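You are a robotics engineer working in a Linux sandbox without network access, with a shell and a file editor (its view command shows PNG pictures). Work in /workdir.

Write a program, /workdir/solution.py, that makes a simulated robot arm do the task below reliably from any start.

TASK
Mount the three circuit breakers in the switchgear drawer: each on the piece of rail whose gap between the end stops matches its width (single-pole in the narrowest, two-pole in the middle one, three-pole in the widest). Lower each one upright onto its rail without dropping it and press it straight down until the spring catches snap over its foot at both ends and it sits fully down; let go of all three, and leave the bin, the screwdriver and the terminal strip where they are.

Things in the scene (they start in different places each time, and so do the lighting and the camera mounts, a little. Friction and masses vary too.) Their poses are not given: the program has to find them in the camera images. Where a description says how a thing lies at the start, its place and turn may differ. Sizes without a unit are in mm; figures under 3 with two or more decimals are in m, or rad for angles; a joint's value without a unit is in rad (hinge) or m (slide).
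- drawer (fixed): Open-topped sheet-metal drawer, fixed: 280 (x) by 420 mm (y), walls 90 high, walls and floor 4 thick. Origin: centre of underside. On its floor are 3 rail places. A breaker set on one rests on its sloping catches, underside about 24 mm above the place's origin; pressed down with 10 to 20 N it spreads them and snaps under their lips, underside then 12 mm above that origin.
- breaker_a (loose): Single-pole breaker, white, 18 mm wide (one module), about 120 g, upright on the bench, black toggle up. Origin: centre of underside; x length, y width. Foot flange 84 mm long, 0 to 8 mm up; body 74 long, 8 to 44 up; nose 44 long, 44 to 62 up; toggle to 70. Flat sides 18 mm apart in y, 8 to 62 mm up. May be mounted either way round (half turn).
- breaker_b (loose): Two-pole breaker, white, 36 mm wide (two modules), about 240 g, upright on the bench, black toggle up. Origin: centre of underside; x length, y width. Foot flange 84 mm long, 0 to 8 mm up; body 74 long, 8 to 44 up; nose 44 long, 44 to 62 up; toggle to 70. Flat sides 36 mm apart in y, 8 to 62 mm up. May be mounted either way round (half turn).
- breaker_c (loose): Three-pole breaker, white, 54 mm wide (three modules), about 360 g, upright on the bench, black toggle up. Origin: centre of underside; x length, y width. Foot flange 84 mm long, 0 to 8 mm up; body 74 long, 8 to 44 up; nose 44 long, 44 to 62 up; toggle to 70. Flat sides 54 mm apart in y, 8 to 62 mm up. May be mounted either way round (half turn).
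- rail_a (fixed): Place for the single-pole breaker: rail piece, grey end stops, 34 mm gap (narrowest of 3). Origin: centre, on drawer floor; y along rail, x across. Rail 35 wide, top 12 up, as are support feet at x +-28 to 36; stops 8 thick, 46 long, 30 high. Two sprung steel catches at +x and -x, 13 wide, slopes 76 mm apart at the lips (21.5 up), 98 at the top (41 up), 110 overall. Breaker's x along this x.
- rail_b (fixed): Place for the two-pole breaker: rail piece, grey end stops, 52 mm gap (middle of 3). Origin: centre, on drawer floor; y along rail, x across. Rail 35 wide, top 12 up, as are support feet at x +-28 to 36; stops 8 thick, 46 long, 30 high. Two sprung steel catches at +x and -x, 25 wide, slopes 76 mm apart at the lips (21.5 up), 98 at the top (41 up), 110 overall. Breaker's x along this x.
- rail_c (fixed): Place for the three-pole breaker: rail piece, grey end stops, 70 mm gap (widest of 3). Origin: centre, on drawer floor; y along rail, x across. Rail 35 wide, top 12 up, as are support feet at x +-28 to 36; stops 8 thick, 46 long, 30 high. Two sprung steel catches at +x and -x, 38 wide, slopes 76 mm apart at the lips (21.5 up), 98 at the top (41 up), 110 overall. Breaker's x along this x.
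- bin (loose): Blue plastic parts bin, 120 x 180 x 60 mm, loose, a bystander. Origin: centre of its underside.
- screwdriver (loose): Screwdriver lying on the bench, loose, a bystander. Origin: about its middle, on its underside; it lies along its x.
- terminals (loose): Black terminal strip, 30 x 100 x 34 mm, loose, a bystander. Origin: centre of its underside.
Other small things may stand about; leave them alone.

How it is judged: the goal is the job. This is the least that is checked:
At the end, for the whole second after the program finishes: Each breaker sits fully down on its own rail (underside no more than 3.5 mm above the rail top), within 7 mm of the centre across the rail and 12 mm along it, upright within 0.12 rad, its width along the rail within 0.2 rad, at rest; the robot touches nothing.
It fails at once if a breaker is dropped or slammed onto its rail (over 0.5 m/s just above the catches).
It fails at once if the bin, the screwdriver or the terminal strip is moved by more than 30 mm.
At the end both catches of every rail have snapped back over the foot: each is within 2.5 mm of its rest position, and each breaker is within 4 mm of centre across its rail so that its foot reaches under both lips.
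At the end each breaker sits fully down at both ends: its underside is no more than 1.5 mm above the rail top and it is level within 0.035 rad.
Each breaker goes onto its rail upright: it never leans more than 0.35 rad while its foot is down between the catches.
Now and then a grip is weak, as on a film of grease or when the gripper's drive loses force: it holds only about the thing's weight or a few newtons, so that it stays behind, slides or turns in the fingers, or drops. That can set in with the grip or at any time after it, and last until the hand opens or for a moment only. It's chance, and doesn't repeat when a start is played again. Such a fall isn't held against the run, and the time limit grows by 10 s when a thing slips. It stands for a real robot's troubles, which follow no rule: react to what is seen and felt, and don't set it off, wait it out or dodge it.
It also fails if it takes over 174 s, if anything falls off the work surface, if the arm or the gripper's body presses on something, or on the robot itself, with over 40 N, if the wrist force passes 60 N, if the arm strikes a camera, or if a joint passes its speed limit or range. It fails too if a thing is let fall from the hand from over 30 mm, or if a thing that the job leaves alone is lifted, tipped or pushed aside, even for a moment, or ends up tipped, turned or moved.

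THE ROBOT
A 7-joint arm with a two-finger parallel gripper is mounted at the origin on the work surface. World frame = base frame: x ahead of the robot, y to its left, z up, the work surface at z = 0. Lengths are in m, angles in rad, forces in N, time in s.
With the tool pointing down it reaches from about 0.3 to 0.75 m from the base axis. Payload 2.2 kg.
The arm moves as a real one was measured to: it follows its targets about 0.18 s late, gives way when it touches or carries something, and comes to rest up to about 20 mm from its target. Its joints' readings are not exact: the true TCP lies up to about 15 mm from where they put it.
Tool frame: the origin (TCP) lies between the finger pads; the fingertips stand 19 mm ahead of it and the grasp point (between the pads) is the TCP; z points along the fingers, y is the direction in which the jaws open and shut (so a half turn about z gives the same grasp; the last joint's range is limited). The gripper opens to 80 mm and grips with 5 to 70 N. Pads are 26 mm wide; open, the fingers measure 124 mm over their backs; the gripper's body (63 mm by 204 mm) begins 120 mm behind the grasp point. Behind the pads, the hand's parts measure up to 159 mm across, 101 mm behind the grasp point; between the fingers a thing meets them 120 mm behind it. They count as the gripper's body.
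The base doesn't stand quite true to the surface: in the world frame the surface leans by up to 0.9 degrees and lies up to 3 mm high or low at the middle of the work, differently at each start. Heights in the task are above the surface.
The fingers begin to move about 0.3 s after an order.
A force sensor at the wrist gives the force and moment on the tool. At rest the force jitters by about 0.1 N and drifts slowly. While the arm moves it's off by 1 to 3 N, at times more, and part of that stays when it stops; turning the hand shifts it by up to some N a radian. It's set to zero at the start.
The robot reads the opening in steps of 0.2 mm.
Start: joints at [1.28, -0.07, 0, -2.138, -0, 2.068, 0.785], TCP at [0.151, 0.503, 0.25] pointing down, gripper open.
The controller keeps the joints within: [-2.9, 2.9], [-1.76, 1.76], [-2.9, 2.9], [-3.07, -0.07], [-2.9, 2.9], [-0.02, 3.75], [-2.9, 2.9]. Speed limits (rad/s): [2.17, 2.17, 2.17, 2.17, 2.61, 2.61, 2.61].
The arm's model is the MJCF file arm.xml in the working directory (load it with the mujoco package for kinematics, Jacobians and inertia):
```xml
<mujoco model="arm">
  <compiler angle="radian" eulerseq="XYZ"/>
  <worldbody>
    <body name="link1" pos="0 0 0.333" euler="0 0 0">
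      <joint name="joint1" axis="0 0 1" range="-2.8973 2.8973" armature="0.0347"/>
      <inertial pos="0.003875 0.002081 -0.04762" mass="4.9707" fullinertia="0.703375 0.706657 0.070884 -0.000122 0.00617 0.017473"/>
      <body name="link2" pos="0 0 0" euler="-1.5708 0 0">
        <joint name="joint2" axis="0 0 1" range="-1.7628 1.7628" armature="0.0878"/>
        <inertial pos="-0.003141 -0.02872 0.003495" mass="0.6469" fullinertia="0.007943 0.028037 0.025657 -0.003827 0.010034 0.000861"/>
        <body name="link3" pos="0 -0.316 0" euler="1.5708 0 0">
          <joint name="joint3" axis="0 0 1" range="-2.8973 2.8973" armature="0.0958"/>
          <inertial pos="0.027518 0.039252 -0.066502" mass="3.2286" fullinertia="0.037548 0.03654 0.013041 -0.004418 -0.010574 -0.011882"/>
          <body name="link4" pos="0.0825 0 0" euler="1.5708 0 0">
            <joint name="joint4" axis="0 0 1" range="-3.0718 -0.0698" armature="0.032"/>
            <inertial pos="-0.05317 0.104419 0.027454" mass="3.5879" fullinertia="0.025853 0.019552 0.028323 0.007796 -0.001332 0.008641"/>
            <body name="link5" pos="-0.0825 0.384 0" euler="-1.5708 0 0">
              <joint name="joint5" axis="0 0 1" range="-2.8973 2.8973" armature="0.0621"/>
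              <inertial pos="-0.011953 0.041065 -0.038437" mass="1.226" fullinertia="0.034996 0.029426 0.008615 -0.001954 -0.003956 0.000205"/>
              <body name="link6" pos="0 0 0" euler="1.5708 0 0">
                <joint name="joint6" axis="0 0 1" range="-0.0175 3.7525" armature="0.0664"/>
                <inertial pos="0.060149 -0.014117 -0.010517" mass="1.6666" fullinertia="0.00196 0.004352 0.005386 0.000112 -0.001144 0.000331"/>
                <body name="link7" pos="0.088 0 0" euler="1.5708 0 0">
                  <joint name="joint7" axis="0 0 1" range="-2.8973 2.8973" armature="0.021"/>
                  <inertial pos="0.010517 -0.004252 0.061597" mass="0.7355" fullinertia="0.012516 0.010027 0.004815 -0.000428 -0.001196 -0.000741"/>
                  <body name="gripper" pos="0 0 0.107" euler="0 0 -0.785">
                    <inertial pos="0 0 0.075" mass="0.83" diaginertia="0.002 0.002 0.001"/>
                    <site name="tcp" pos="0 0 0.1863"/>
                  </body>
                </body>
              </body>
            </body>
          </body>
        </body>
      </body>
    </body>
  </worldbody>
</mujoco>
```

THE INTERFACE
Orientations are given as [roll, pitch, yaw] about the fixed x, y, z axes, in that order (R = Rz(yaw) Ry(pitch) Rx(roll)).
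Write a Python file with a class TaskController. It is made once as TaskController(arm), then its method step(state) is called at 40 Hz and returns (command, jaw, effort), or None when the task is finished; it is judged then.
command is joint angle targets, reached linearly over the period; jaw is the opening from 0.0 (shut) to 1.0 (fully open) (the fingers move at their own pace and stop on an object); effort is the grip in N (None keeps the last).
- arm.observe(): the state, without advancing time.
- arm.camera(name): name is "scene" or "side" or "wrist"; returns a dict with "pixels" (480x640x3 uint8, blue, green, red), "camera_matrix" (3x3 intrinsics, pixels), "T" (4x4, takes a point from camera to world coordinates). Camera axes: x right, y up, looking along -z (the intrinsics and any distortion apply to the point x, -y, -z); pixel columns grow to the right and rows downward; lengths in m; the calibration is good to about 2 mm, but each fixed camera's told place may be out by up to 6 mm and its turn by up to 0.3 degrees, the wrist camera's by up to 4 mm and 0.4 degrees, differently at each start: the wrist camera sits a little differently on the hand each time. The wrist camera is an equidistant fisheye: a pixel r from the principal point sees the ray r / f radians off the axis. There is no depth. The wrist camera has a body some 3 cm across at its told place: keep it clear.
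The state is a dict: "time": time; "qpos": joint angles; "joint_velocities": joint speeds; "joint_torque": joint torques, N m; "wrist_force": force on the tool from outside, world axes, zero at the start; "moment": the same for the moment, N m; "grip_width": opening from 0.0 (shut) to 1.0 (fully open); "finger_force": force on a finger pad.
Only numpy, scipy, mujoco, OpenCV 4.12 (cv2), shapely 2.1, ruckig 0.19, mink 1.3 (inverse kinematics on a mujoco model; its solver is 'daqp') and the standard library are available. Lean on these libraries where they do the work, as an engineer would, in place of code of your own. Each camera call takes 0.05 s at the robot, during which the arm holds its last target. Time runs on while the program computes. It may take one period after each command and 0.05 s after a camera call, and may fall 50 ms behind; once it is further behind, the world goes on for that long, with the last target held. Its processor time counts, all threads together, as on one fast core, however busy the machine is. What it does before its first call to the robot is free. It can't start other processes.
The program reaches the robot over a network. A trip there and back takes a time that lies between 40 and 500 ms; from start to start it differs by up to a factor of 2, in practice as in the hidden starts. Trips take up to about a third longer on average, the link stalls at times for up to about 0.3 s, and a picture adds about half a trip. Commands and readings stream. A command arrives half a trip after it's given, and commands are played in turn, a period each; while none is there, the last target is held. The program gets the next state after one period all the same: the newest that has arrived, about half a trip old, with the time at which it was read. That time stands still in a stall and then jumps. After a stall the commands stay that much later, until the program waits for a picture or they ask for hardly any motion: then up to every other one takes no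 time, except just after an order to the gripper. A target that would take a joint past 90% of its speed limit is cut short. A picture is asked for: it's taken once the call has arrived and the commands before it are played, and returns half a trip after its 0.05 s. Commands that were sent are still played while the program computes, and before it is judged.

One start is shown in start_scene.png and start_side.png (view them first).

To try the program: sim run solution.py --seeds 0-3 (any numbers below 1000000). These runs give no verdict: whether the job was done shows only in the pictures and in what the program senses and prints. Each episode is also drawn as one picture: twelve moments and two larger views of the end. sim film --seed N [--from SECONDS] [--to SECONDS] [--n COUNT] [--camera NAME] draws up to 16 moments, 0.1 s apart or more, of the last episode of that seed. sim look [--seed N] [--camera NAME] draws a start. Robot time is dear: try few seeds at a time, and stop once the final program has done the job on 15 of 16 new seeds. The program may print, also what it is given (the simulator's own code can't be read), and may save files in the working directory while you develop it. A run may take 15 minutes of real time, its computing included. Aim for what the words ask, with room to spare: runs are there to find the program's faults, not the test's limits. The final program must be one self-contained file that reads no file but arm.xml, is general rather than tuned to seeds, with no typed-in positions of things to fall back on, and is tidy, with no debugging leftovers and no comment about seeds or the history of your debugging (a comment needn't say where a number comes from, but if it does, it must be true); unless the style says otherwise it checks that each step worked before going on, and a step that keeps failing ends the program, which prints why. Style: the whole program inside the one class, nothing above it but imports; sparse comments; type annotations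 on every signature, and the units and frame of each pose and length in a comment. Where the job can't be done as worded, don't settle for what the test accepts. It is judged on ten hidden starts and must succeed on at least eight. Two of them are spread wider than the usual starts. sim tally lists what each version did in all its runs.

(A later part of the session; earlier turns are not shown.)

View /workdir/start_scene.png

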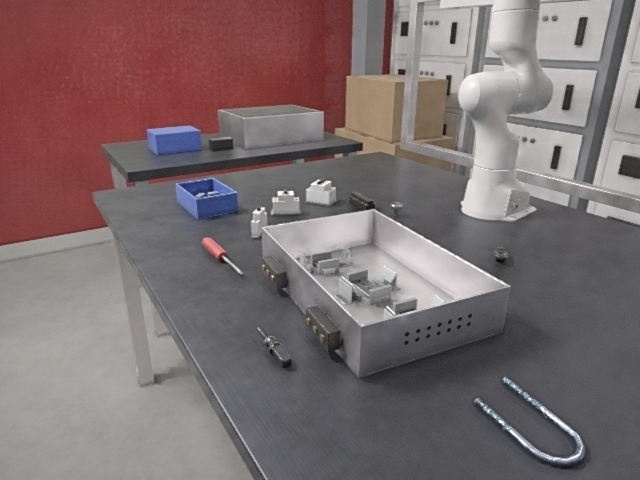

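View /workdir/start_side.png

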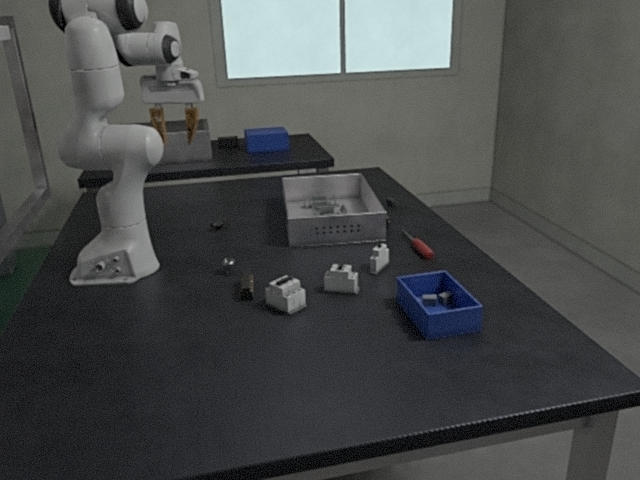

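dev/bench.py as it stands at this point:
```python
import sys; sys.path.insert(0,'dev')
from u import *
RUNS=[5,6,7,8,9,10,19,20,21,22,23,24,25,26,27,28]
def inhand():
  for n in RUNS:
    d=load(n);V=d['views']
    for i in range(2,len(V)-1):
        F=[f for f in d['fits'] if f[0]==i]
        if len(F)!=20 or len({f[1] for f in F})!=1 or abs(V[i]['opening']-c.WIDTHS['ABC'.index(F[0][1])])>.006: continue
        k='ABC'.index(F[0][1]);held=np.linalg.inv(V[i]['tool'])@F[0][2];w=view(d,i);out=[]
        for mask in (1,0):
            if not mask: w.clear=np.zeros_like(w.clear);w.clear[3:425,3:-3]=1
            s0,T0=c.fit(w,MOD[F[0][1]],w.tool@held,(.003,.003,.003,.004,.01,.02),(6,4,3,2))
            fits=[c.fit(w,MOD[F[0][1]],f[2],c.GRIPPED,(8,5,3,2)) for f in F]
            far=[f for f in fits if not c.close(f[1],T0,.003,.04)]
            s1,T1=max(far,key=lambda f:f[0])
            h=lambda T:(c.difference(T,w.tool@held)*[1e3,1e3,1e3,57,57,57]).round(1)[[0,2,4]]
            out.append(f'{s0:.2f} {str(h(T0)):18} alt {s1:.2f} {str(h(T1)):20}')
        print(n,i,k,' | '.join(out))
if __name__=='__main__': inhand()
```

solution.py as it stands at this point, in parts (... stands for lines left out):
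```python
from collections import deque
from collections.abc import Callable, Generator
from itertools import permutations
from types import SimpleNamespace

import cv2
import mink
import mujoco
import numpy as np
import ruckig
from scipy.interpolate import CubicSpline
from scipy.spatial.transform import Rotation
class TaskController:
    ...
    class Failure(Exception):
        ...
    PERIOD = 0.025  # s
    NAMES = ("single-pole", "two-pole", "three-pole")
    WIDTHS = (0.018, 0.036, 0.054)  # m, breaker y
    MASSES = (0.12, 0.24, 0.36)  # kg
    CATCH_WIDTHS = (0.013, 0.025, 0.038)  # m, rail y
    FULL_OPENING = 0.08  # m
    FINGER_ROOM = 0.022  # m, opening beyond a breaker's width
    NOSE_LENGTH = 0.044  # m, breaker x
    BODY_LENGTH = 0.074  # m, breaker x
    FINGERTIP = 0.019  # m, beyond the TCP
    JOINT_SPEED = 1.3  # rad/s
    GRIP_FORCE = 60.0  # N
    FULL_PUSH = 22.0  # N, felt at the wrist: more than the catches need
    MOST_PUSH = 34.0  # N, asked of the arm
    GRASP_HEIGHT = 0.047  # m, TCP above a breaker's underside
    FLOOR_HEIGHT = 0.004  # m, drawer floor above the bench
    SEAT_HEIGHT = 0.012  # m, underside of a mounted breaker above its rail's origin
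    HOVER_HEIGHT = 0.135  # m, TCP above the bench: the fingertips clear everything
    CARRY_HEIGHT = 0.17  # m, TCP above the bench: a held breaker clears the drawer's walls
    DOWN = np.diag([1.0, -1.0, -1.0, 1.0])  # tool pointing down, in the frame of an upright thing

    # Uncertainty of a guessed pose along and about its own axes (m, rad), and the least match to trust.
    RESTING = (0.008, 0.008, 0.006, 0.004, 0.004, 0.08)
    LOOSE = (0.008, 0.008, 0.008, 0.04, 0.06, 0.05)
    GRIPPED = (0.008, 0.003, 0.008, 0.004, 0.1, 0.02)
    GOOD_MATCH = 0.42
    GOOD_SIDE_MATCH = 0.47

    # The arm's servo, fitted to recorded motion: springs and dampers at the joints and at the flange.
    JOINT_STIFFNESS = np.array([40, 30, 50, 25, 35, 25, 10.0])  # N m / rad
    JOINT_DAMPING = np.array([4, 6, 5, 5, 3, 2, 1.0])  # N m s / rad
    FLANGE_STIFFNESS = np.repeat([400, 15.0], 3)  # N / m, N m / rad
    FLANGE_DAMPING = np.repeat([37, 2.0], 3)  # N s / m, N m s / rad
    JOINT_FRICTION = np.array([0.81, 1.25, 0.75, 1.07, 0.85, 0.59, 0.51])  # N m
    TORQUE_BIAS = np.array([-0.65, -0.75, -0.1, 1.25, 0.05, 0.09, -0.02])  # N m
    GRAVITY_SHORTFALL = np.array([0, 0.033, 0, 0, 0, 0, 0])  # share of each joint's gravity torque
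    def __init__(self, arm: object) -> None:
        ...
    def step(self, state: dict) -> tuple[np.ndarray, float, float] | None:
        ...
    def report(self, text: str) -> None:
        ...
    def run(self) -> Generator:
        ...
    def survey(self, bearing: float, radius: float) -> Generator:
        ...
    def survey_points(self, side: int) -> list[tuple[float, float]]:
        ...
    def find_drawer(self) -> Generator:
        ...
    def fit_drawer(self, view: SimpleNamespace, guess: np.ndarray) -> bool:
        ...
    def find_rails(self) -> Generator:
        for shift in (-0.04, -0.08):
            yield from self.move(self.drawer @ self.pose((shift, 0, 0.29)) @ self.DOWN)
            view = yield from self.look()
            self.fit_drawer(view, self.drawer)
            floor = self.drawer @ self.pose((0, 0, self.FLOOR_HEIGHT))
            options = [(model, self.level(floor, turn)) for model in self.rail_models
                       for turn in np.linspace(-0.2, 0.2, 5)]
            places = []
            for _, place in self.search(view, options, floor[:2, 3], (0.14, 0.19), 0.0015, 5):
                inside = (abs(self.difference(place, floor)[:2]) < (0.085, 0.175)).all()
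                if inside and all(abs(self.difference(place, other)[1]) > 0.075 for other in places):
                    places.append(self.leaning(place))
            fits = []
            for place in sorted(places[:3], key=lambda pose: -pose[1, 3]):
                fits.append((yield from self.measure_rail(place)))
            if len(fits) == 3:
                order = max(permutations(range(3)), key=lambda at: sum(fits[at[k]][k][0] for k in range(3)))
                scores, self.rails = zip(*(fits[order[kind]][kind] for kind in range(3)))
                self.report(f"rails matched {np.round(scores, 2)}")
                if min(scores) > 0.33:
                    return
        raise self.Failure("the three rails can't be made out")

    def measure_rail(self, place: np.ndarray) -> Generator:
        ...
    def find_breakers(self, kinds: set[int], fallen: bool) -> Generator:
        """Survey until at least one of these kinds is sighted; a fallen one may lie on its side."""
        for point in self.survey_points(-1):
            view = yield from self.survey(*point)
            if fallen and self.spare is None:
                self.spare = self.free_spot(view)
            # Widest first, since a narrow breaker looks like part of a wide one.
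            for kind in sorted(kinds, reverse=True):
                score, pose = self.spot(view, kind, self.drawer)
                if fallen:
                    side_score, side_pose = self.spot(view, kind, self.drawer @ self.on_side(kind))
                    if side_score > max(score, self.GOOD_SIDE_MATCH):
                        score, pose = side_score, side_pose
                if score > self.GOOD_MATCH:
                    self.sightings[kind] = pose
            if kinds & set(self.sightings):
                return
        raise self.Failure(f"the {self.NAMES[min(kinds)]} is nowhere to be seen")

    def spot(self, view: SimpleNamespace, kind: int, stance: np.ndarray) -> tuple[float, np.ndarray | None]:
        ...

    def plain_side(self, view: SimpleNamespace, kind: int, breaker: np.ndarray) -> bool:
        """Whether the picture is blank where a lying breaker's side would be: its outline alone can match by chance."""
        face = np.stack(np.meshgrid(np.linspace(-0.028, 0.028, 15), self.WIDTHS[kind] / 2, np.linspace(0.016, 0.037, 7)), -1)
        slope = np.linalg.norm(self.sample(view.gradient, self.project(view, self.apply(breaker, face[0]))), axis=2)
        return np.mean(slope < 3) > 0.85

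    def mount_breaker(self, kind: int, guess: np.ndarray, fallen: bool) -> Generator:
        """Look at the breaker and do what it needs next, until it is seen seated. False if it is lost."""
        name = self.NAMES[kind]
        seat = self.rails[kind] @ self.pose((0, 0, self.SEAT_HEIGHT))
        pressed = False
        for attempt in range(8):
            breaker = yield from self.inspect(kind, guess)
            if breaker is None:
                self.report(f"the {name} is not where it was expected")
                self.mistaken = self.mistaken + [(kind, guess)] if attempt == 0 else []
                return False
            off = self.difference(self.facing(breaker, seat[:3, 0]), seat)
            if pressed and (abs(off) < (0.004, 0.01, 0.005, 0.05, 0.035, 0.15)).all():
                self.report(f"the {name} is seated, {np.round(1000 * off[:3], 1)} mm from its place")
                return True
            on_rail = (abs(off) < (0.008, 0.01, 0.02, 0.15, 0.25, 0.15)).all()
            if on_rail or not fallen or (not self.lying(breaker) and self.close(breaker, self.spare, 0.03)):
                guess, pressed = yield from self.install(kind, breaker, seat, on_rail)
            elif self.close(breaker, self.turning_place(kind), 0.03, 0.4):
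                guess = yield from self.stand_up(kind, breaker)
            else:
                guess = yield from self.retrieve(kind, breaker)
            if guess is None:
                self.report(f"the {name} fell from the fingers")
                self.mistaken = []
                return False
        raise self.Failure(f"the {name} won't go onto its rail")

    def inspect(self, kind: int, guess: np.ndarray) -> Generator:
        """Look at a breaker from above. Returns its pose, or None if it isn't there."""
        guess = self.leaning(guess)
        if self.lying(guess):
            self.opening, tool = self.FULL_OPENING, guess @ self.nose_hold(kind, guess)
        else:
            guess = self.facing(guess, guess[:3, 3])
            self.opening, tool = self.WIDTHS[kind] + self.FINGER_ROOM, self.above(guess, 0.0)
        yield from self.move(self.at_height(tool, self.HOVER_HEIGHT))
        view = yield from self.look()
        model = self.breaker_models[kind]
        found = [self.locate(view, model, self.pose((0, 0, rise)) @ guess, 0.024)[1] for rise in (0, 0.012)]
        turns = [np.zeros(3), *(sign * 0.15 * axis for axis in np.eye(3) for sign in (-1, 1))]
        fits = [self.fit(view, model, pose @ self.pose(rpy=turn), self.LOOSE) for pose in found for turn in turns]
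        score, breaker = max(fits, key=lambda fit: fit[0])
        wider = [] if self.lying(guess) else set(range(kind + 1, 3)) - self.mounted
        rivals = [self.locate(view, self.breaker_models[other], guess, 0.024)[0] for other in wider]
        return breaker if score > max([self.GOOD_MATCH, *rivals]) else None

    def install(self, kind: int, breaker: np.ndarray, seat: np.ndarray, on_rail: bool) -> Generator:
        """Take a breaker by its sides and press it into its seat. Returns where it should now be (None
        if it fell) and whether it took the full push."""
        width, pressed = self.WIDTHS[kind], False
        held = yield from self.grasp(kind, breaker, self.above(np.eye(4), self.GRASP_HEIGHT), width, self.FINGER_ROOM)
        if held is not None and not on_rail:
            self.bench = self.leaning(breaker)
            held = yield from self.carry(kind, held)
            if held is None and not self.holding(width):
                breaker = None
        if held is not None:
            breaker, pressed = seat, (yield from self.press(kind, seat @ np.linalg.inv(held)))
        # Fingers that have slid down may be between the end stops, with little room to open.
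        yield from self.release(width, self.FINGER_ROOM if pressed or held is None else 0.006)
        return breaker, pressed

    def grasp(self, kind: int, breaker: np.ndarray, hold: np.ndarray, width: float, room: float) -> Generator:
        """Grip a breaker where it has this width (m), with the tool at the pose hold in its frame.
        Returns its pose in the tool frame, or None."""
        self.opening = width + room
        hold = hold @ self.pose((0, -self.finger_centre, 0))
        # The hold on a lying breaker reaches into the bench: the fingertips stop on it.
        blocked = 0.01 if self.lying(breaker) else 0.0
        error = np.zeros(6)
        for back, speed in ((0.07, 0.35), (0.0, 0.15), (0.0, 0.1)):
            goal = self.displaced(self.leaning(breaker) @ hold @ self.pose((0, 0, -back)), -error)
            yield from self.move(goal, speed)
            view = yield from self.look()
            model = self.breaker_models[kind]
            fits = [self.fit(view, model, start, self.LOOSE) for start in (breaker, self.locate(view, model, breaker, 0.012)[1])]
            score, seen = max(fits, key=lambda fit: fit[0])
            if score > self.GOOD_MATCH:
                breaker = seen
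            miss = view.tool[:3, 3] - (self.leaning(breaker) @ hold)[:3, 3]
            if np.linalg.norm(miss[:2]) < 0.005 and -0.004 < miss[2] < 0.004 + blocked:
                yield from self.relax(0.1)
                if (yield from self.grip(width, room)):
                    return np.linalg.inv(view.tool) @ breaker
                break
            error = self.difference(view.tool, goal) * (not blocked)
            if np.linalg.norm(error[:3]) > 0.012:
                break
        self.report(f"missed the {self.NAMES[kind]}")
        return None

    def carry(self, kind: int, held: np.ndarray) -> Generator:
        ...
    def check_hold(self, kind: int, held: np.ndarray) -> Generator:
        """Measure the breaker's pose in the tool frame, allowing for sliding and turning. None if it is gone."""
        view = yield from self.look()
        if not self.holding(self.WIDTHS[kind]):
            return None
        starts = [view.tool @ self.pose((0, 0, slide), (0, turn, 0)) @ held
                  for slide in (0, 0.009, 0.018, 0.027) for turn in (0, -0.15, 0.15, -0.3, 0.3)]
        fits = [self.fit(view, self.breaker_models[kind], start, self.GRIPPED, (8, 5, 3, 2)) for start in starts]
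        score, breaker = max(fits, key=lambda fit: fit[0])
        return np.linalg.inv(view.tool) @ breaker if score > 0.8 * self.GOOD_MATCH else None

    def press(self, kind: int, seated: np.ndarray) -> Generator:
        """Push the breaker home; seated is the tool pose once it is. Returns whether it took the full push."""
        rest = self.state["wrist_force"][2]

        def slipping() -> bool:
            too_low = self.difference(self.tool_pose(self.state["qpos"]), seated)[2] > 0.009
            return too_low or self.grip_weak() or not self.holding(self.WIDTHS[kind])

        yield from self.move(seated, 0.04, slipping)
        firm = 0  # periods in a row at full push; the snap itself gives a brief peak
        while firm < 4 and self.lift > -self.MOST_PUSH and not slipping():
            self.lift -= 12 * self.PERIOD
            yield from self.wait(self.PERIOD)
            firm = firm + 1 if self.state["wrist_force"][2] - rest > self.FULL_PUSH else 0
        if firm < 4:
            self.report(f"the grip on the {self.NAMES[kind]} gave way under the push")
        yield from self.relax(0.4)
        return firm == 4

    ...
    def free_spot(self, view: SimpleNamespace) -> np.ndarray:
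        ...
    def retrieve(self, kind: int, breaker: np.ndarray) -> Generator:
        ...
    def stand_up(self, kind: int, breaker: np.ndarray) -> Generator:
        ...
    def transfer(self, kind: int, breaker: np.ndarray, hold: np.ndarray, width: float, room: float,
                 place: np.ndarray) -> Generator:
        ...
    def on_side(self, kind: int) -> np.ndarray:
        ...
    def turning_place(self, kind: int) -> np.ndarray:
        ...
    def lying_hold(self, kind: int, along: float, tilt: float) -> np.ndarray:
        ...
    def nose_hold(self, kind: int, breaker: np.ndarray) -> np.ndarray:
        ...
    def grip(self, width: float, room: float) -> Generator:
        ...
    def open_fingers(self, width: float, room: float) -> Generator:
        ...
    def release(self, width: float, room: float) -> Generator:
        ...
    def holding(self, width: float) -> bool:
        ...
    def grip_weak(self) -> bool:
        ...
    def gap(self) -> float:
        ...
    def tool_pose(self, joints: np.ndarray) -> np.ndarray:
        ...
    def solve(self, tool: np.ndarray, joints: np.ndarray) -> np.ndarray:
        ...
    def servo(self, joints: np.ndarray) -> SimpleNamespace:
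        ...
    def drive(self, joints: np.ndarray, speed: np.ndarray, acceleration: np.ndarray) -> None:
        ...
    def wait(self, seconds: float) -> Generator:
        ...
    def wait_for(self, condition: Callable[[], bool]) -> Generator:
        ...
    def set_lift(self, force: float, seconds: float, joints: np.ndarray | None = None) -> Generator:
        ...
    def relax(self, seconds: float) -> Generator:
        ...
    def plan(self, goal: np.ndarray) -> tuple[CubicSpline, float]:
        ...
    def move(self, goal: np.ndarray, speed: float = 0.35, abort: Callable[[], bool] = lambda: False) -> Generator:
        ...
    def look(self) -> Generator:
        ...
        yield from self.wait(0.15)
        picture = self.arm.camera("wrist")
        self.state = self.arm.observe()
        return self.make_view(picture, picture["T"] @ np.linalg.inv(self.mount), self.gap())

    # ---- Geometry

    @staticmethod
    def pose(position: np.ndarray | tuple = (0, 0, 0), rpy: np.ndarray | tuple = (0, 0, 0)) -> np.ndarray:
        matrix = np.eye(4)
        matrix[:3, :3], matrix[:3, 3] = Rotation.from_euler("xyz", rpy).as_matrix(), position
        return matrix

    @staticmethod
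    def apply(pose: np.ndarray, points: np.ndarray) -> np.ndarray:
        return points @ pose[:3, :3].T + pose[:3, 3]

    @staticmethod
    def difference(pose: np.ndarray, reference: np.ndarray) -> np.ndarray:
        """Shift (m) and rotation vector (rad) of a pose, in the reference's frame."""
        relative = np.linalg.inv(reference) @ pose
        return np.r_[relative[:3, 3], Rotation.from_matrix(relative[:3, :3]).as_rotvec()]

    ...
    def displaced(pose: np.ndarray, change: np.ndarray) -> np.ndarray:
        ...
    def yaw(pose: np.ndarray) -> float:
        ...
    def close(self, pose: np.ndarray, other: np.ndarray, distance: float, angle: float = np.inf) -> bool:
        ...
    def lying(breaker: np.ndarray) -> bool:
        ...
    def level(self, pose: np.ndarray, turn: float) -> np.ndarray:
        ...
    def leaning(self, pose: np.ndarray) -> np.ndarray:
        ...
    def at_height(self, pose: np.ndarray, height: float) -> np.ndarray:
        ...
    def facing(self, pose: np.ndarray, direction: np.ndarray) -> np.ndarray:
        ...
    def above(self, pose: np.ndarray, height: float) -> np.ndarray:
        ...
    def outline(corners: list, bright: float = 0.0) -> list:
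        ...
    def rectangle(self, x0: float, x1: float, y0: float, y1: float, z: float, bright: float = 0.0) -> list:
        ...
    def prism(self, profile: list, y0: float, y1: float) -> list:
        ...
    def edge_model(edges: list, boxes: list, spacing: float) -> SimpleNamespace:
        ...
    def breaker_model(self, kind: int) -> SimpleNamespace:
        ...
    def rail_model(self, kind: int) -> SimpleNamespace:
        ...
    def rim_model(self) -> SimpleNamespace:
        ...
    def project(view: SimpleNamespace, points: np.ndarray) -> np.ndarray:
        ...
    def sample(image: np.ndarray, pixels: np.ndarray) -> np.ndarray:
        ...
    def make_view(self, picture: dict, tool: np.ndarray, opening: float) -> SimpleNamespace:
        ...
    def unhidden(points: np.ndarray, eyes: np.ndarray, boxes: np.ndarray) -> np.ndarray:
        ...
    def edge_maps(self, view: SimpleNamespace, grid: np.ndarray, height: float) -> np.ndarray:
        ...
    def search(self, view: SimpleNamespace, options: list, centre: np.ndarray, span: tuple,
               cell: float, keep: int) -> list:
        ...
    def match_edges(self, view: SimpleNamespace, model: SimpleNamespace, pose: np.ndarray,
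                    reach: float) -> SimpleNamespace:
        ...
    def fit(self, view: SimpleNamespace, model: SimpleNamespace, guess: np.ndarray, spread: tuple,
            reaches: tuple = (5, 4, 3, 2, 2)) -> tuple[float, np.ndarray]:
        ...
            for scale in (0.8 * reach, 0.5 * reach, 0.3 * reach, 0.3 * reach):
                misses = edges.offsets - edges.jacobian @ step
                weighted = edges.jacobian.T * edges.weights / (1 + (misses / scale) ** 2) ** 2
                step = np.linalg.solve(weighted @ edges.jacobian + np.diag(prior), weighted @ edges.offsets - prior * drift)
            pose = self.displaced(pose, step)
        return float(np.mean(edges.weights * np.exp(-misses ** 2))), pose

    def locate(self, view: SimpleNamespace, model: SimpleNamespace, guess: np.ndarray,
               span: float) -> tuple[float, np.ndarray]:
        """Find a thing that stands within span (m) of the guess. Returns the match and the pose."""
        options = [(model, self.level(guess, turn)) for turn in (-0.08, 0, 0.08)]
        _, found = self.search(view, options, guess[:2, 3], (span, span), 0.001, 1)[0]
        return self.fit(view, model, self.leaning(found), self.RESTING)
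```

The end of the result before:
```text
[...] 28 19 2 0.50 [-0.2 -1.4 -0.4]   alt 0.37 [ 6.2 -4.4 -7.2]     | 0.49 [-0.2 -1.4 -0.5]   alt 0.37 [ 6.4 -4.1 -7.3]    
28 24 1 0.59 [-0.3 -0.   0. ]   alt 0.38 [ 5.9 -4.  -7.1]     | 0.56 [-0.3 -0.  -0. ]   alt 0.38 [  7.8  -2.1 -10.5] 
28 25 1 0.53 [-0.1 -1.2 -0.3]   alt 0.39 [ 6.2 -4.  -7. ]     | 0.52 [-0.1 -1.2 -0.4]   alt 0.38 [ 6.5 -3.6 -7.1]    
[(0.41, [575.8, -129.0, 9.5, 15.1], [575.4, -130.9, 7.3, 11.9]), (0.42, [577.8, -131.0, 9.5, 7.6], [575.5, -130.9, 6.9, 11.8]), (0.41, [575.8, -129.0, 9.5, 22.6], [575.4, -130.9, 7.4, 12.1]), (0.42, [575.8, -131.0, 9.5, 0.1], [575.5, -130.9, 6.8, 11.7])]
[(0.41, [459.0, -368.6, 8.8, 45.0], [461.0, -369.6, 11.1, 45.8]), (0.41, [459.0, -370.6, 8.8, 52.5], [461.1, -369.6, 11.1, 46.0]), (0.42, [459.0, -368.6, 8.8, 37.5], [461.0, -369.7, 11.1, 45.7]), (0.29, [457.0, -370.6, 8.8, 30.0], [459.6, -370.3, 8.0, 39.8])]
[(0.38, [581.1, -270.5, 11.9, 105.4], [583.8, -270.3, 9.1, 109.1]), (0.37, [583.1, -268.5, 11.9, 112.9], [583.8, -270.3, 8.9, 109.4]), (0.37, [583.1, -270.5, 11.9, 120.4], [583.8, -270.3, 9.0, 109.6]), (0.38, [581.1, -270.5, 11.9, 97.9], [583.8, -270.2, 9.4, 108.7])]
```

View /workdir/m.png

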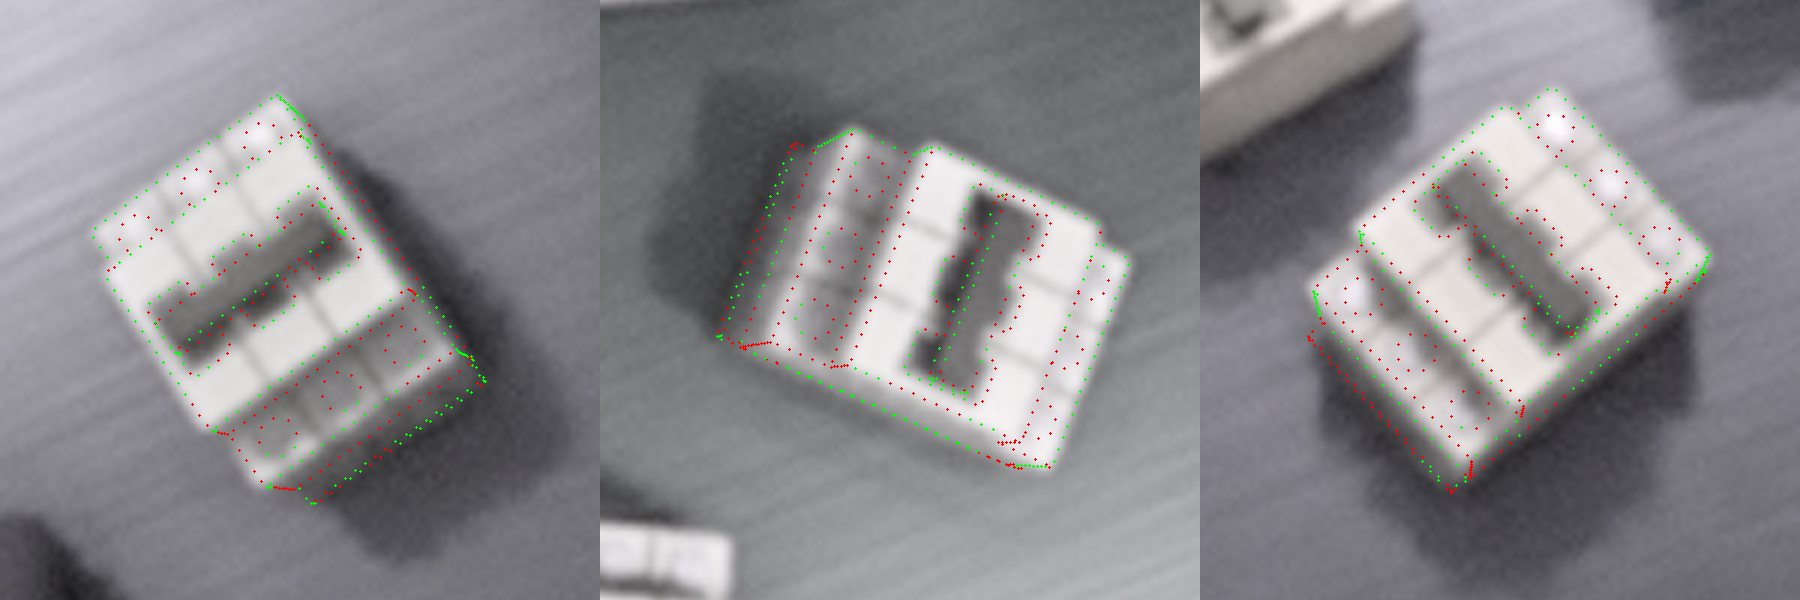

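```bash
cd /workdir; python - <<'EOF'
s=open('solution.py').read()
def rep(a,b):
    global s
    assert a in s,a
    s=s.replace(a,b)
def between(a,b,new):
    global s
    i=s.index(a); j=s.index(b,i); s=s[:i]+new+s[j:]
between("                score, pose = self.spot(view, kind, self.drawer)","            if kinds & set",'''                stances = [self.drawer, self.drawer @ self.on_side(kind)] if fallen else [self.drawer]
                matches = [match for stance in stances for match in self.spot(view, kind, stance)]
                if matches:
                    self.sightings[kind] = self.best(matches)[1]
''')
between("    def spot(","    def mount_breaker",'''    def spot(self, view: SimpleNamespace, kind: int, stance: np.ndarray) -> list[tuple[float, np.ndarray]]:
        """Credible (match, pose) for a breaker that rests as stance does, away from the known ones."""
        model, lying = self.breaker_models[kind], self.lying(stance)
        options = [(model, self.level(stance, step * np.pi / 24)) for step in range(48 if lying else 24)]
        known = [*self.sightings.values(), *(self.rails[other] for other in self.mounted),
                 *(pose for other, pose in self.mistaken if other == kind and self.lying(pose) == lying)]
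        fits = []
        for _, pose in self.search(view, options, 1.08 * view.camera[:2, 3], (0.26, 0.3), 0.002, 4):
            in_sight = self.sample(view.clear, self.project(view, self.apply(pose, model.points))[None]).mean()
            new = all(np.linalg.norm(pose[:2, 3] - other[:2, 3]) > 0.04 for other in known)
            if in_sight > 0.7 and new and self.shading_fits(view, kind, pose):
                fits.append(self.fit(view, model, self.leaning(pose), self.RESTING))
                if len(fits) == 8:
                    break
        return [fit for fit in fits if fit[0] > (self.SIDE_MATCH if lying else self.FAIR_MATCH)]

    def shading_fits(self, view: SimpleNamespace, kind: int, breaker: np.ndarray) -> bool:
        """Edges can match by chance: a lying breaker must also show a blank side, and each pole of an
        upright one a white nose on both sides of a dark toggle."""
        half = self.WIDTHS[kind] / 2
        if self.lying(breaker):
            face = np.array([[(x, half, z) for x in np.linspace(-0.028, 0.028, 15)] for z in np.linspace(0.016, 0.037, 7)])
            slope = np.linalg.norm(self.sample(view.gradient, self.project(view, self.apply(breaker, face))), axis=2)
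            return np.mean(slope < 3) > 0.85
        poles = np.array([[(0, y, 0.07), (-0.016, y, 0.062), (0.016, y, 0.062)] for y in np.arange(0.009 - half, half, 0.018)])
        grey = self.sample(view.grey, self.project(view, self.apply(breaker, poles)))
        contrast = grey[:, 1:] - grey[:, :1]
        return contrast.min() > max(15, 0.3 * contrast.max())

''')
between("    def inspect(","    def install(",'''    def inspect(self, kind: int, guess: np.ndarray) -> Generator:
        """Look at a breaker from above. Returns its pose, or None if it isn't there."""
        guess = self.leaning(guess)
        if self.lying(guess):
            tool = guess @ self.nose_hold(kind, guess)
        else:
            guess = self.facing(guess, guess[:3, 3])
            tool = self.above(guess, 0.0)
        self.opening = self.FULL_OPENING
        yield from self.move(self.at_height(tool, self.HOVER_HEIGHT))
        view = yield from self.look()
        return self.identify(view, kind, guess)

    def identify(self, view: SimpleNamespace, kind: int, guess: np.ndarray) -> np.ndarray | None:
        """Pose of the breaker near the guess, which may sit higher or askew; None if it isn't of this kind."""
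        model = self.breaker_models[kind]
        top = (0, self.WIDTHS[kind] / 2, 0.03) if self.lying(guess) else (0, 0, 0.056)
        turns = [np.zeros(3), *(angle * axis for axis in np.eye(3) for angle in (-0.14, 0.14))]
        pivots = [self.pose(top, turn) @ self.pose(np.negative(top)) for turn in turns]
        found = [self.locate(view, model, self.pose((0, 0, rise)) @ guess, 0.024)[1] for rise in (0, 0.012)]
        score, breaker = self.best([self.fit(view, model, pose @ pivot, self.LOOSE) for pose in found for pivot in pivots])
        for wider in set() if self.lying(guess) else set(range(kind + 1, 3)) - self.mounted:
            rival_score, rival = self.locate(view, self.breaker_models[wider], guess, 0.03)
            if rival_score > self.GOOD_MATCH and self.shading_fits(view, wider, rival):
                return None
        return breaker if score > self.GOOD_MATCH else None

''')
rep('''            fits = [self.fit(view, model, start, self.LOOSE) for start in (breaker, self.locate(view, model, breaker, 0.012)[1])]
            score, seen = max(fits, key=lambda fit: fit[0])
''','''            starts = (breaker, self.locate(view, model, breaker, 0.012)[1])
            score, seen = self.best([self.fit(view, model, start, self.LOOSE) for start in starts])
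''')
between("        if not self.holding(self.WIDTHS[kind]):\n            return None\n        starts","    def press(",'''        return self.measure_hold(view, kind, held) if self.holding(self.WIDTHS[kind]) else None

    def measure_hold(self, view: SimpleNamespace, kind: int, held: np.ndarray) -> np.ndarray | None:
        """The pose in the tool frame of a breaker that was held at the pose held; None if it can't be made out."""
        fits = []
        for slide, turn in product((0, 0.007, 0.014, 0.021, 0.028), (0, -0.15, 0.15, -0.3, 0.3)):
            start = view.tool @ self.pose((0, 0, slide), (0, turn, 0)) @ held
            score, breaker = self.fit(view, self.breaker_models[kind], start, self.GRIPPED, (10, 6, 4, 2))
            # A turn or a slide shows only faintly from this side, so it has to match clearly better.
            moved = np.linalg.inv(view.tool) @ breaker
            change = self.difference(moved, held)
            fits.append((score - min(1.2 * abs(change[4]) + 4 * abs(change[2]), 0.13), moved))
        score, moved = self.best(fits)
        return moved if score > 0.8 * self.FAIR_MATCH else None

''')
rep("from itertools import permutations","from itertools import permutations, product")
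rep("    GOOD_MATCH = 0.42\n    GOOD_SIDE_MATCH = 0.47\n","    FAIR_MATCH, GOOD_MATCH, SIDE_MATCH = 0.33, 0.42, 0.47  # from afar, from close by, for a lying breaker\n")
rep("GRIPPED = (0.008, 0.003, 0.008, 0.004, 0.1, 0.02)","GRIPPED = (0.006, 0.004, 0.008, 0.004, 0.03, 0.02)")
rep("min(scores) > 0.33","min(scores) > self.FAIR_MATCH")
rep('''    def locate(''','''    @staticmethod
    def best(fits: list[tuple[float, np.ndarray]]) -> tuple[float, np.ndarray]:
        return max(fits, key=lambda fit: fit[0])

    def locate(''')
open('solution.py','w').write(s)
EOF
cat > dev/bench2.py <<'EOF'
import sys; sys.path.insert(0,'dev')
from bench import *
for n in RUNS:
    d=load(n);V=d['views'];out=[]
    for i in range(2,len(V)-1):
        F=[f for f in d['fits'] if f[0]==i]
        if len(F)!=20 or len({f[1] for f in F})!=1 or abs(V[i]['opening']-c.WIDTHS['ABC'.index(F[0][1])])>.006: continue
        k='ABC'.index(F[0][1]);held=np.linalg.inv(V[i]['tool'])@F[0][2];w=view(d,i)
        h=c.measure_hold(w,k,held);out.append(None if h is None else (c.difference(h,held)*[1e3,1e3,1e3,57,57,57]).round(0)[[0,1,2,4]].astype(int).tolist())
    print(n,out)
    for i in (8,0):
        w=view(d,i);c.sightings={};o=[]
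        for k in (2,1,0):
            m=c.spot(w,k,c.drawer)
            if m: s,T=c.best(m);c.sightings[k]=T;o.append((k,round(s,2),show(T)[:2].tolist(),len(m),sorted({round(x[0],2) for x in m if not c.close(x[1],T,.02)})))
        print('    ',i,o)
d=load(24);c.sightings={}
T=c.identify(view(d,14),0,d['rails'][0]@c.pose((0,0,.012)));print(T is not None and show(np.linalg.inv(d['rails'][0])@T))
print(c.identify(view(d,20),0,[f for f in d['fits'] if f[0]==20][0][4]))
print([(round(s,2),show(T)) for s,T in c.spot(view(d,16),0,c.drawer)])
EOF
python dev/bench2.py
```

```text
5 [[0, -3, 0, 0], [-1, 0, -1, 0], [0, -2, -1, 0], [0, 0, -1, 0], [0, -1, 0, 0], [-1, 0, -1, 0]]
     8 [(2, 0.51, [401.1, -294.0], 4, []), (1, 0.48, [440.9, -117.3], 5, []), (0, 0.55, [602.9, -212.9], 4, [])]
     0 []
6 [[0, -3, 0, 0], [0, 0, -2, 0], [0, -2, 0, 0], [0, 0, -1, -1], [0, -3, 0, 0], [0, 0, 0, 0]]
     8 [(2, 0.59, [598.0, -255.7], 4, []), (1, 0.56, [483.1, -385.8], 4, []), (0, 0.54, [589.4, -147.8], 4, [])]
     0 []
7 [[0, -2, 0, 0], [0, 0, -1, 0], [0, 0, 0, 0], [0, 0, -1, 0], [0, -2, 0, 0], [0, 0, -1, 0]]
     8 [(2, 0.55, [642.4, -257.8], 3, []), (1, 0.56, [429.2, -459.3], 5, []), (0, 0.56, [460.8, -301.9], 4, [])]
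     0 []
8 [[0, -3, 0, 0], [-1, 0, -3, 1], [0, -2, 0, 0], [0, 0, 0, 0], [0, -2, 1, 0], [0, 0, -1, 0]]
     8 [(2, 0.54, [582.2, -284.3], 4, []), (1, 0.57, [558.8, -152.9], 6, []), (0, 0.53, [515.7, -454.2], 5, [])]
     0 []
9 [[0, 1, 0, 0], [0, 0, -1, 0], [0, -1, 0, 0], [0, 0, 0, 0], [0, 0, 0, 0], [0, 0, -2, 0]]
     8 [(2, 0.55, [516.8, -131.4], 4, []), (1, 0.54, [475.5, -427.4], 5, []), (0, 0.47, [553.1, -239.6], 5, [])]
     0 []
10 [[0, -2, 0, 0], [0, 0, -1, -1], [0, -3, 0, 0], [0, 0, -1, 0], [0, -1, 0, 0], [-2, 0, -5, 2]]
     8 [(2, 0.58, [680.8, -208.6], 4, []), (1, 0.47, [487.5, -420.5], 5, []), (0, 0.48, [559.9, -296.4], 3, [])]
     0 []
19 [[0, 0, 0, 0], [0, -3, 0, 0], [0, 0, 0, 0], [0, -2, 0, 0], [0, -2, 0, 0], [-1, 0, -5, 1]]
     8 [(2, 0.51, [510.3, -399.8], 4, []), (1, 0.47, [465.9, -205.2], 6, []), (0, 0.53, [582.1, -285.8], 3, [])]
     0 []
20 [[0, -4, 0, 0], [0, -2, 0, 0], [0, 0, 0, 0], [0, -1, 0, 0], [0, -3, 0, 0], [0, 0, -1, 0]]
     8 [(2, 0.54, [538.3, -436.2], 4, []), (1, 0.51, [534.5, -195.3], 6, []), (0, 0.59, [579.5, -284.3], 4, [])]
     0 []
21 [[0, -1, 1, 0], [0, 0, -1, -1], [0, -2, 0, 0], [0, 0, -1, 0], [0, 0, 0, 0], [0, 0, -1, 0]]
     8 [(2, 0.38, [583.8, -270.3], 3, []), (1, 0.52, [666.8, -234.8], 5, []), (0, 0.49, [543.2, -401.9], 5, [])]
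     0 []
22 [[0, -1, 0, 0], [0, 0, -1, 0], [0, 0, -1, -1], [0, 0, 0, 0], [0, -2, 0, 0], [0, 0, -1, 0]]
     8 [(2, 0.55, [451.6, -216.9], 4, []), (1, 0.6, [493.6, -360.1], 5, []), (0, 0.54, [590.9, -293.7], 4, [])]
     0 []
23 [[0, -2, 0, 0], [0, 0, -1, 0], [0, 0, 0, 0], [0, 0, 0, -1], [0, 0, 0, 0], [0, 0, 0, 0]]
     8 [(2, 0.42, [461.0, -369.7], 3, []), (1, 0.46, [405.0, -264.8], 4, []), (0, 0.51, [565.5, -332.9], 4, [])]
     0 []
24 [[0, -2, -1, 0], [0, 0, 0, 0]]
     8 [(2, 0.42, [575.5, -130.9], 4, []), (1, 0.58, [381.0, -473.0], 5, []), (0, 0.46, [525.4, -266.8], 4, [])]
     0 []
25 [[0, 1, 0, 0], [0, 0, -1, -1], [0, -2, 0, 0], [0, 0, -1, -1], [0, -3, 0, 0], [0, 0, -2, -1]]
     8 [(2, 0.47, [479.9, -203.2], 5, []), (1, 0.64, [658.6, -210.8], 5, []), (0, 0.58, [551.0, -457.0], 6, [0.34])]
     0 []
26 [[-1, 3, 0, 0], [0, 0, -1, 0], [0, -2, 0, 0], [0, 0, -1, 0], [0, -3, 0, 0], [0, 0, -1, 0]]
     8 [(2, 0.55, [602.5, -338.3], 3, []), (1, 0.53, [398.3, -285.4], 4, []), (0, 0.56, [566.9, -254.7], 4, [])]
     0 []
27 [[0, 0, 0, 0], [0, 0, -2, -1], [0, -1, 0, 0], [0, 0, -1, 0], [0, -2, 0, 0], [0, 0, -1, 0]]
     8 [(2, 0.54, [418.4, -330.1], 4, []), (1, 0.51, [414.2, -478.8], 5, []), (0, 0.52, [548.1, -291.3], 5, [])]
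     0 []
28 [[0, -3, -1, 0], [0, 0, -2, -1], [0, -2, 0, 0], [0, 0, -2, 0], [0, -3, 0, 0], [0, 0, -1, -1]]
     8 [(2, 0.52, [547.2, -334.1], 4, []), (1, 0.55, [406.0, -394.6], 5, []), (0, 0.57, [533.4, -112.6], 5, [])]
     0 []
[ 1.4 -5.8 27.9  0.1 -7.2  0.1]
None
[(0.38, array([499.2, 302.5,   6.5,  -1. ,  -0.4, -10.4])), (0.38, array([499. , 302.5,   6.6,   0.9,   0.4, 169.3])), (0.37, array([494.4, 303.3,   6.9,  -1. ,  -0.4,  -9.9]))]
```

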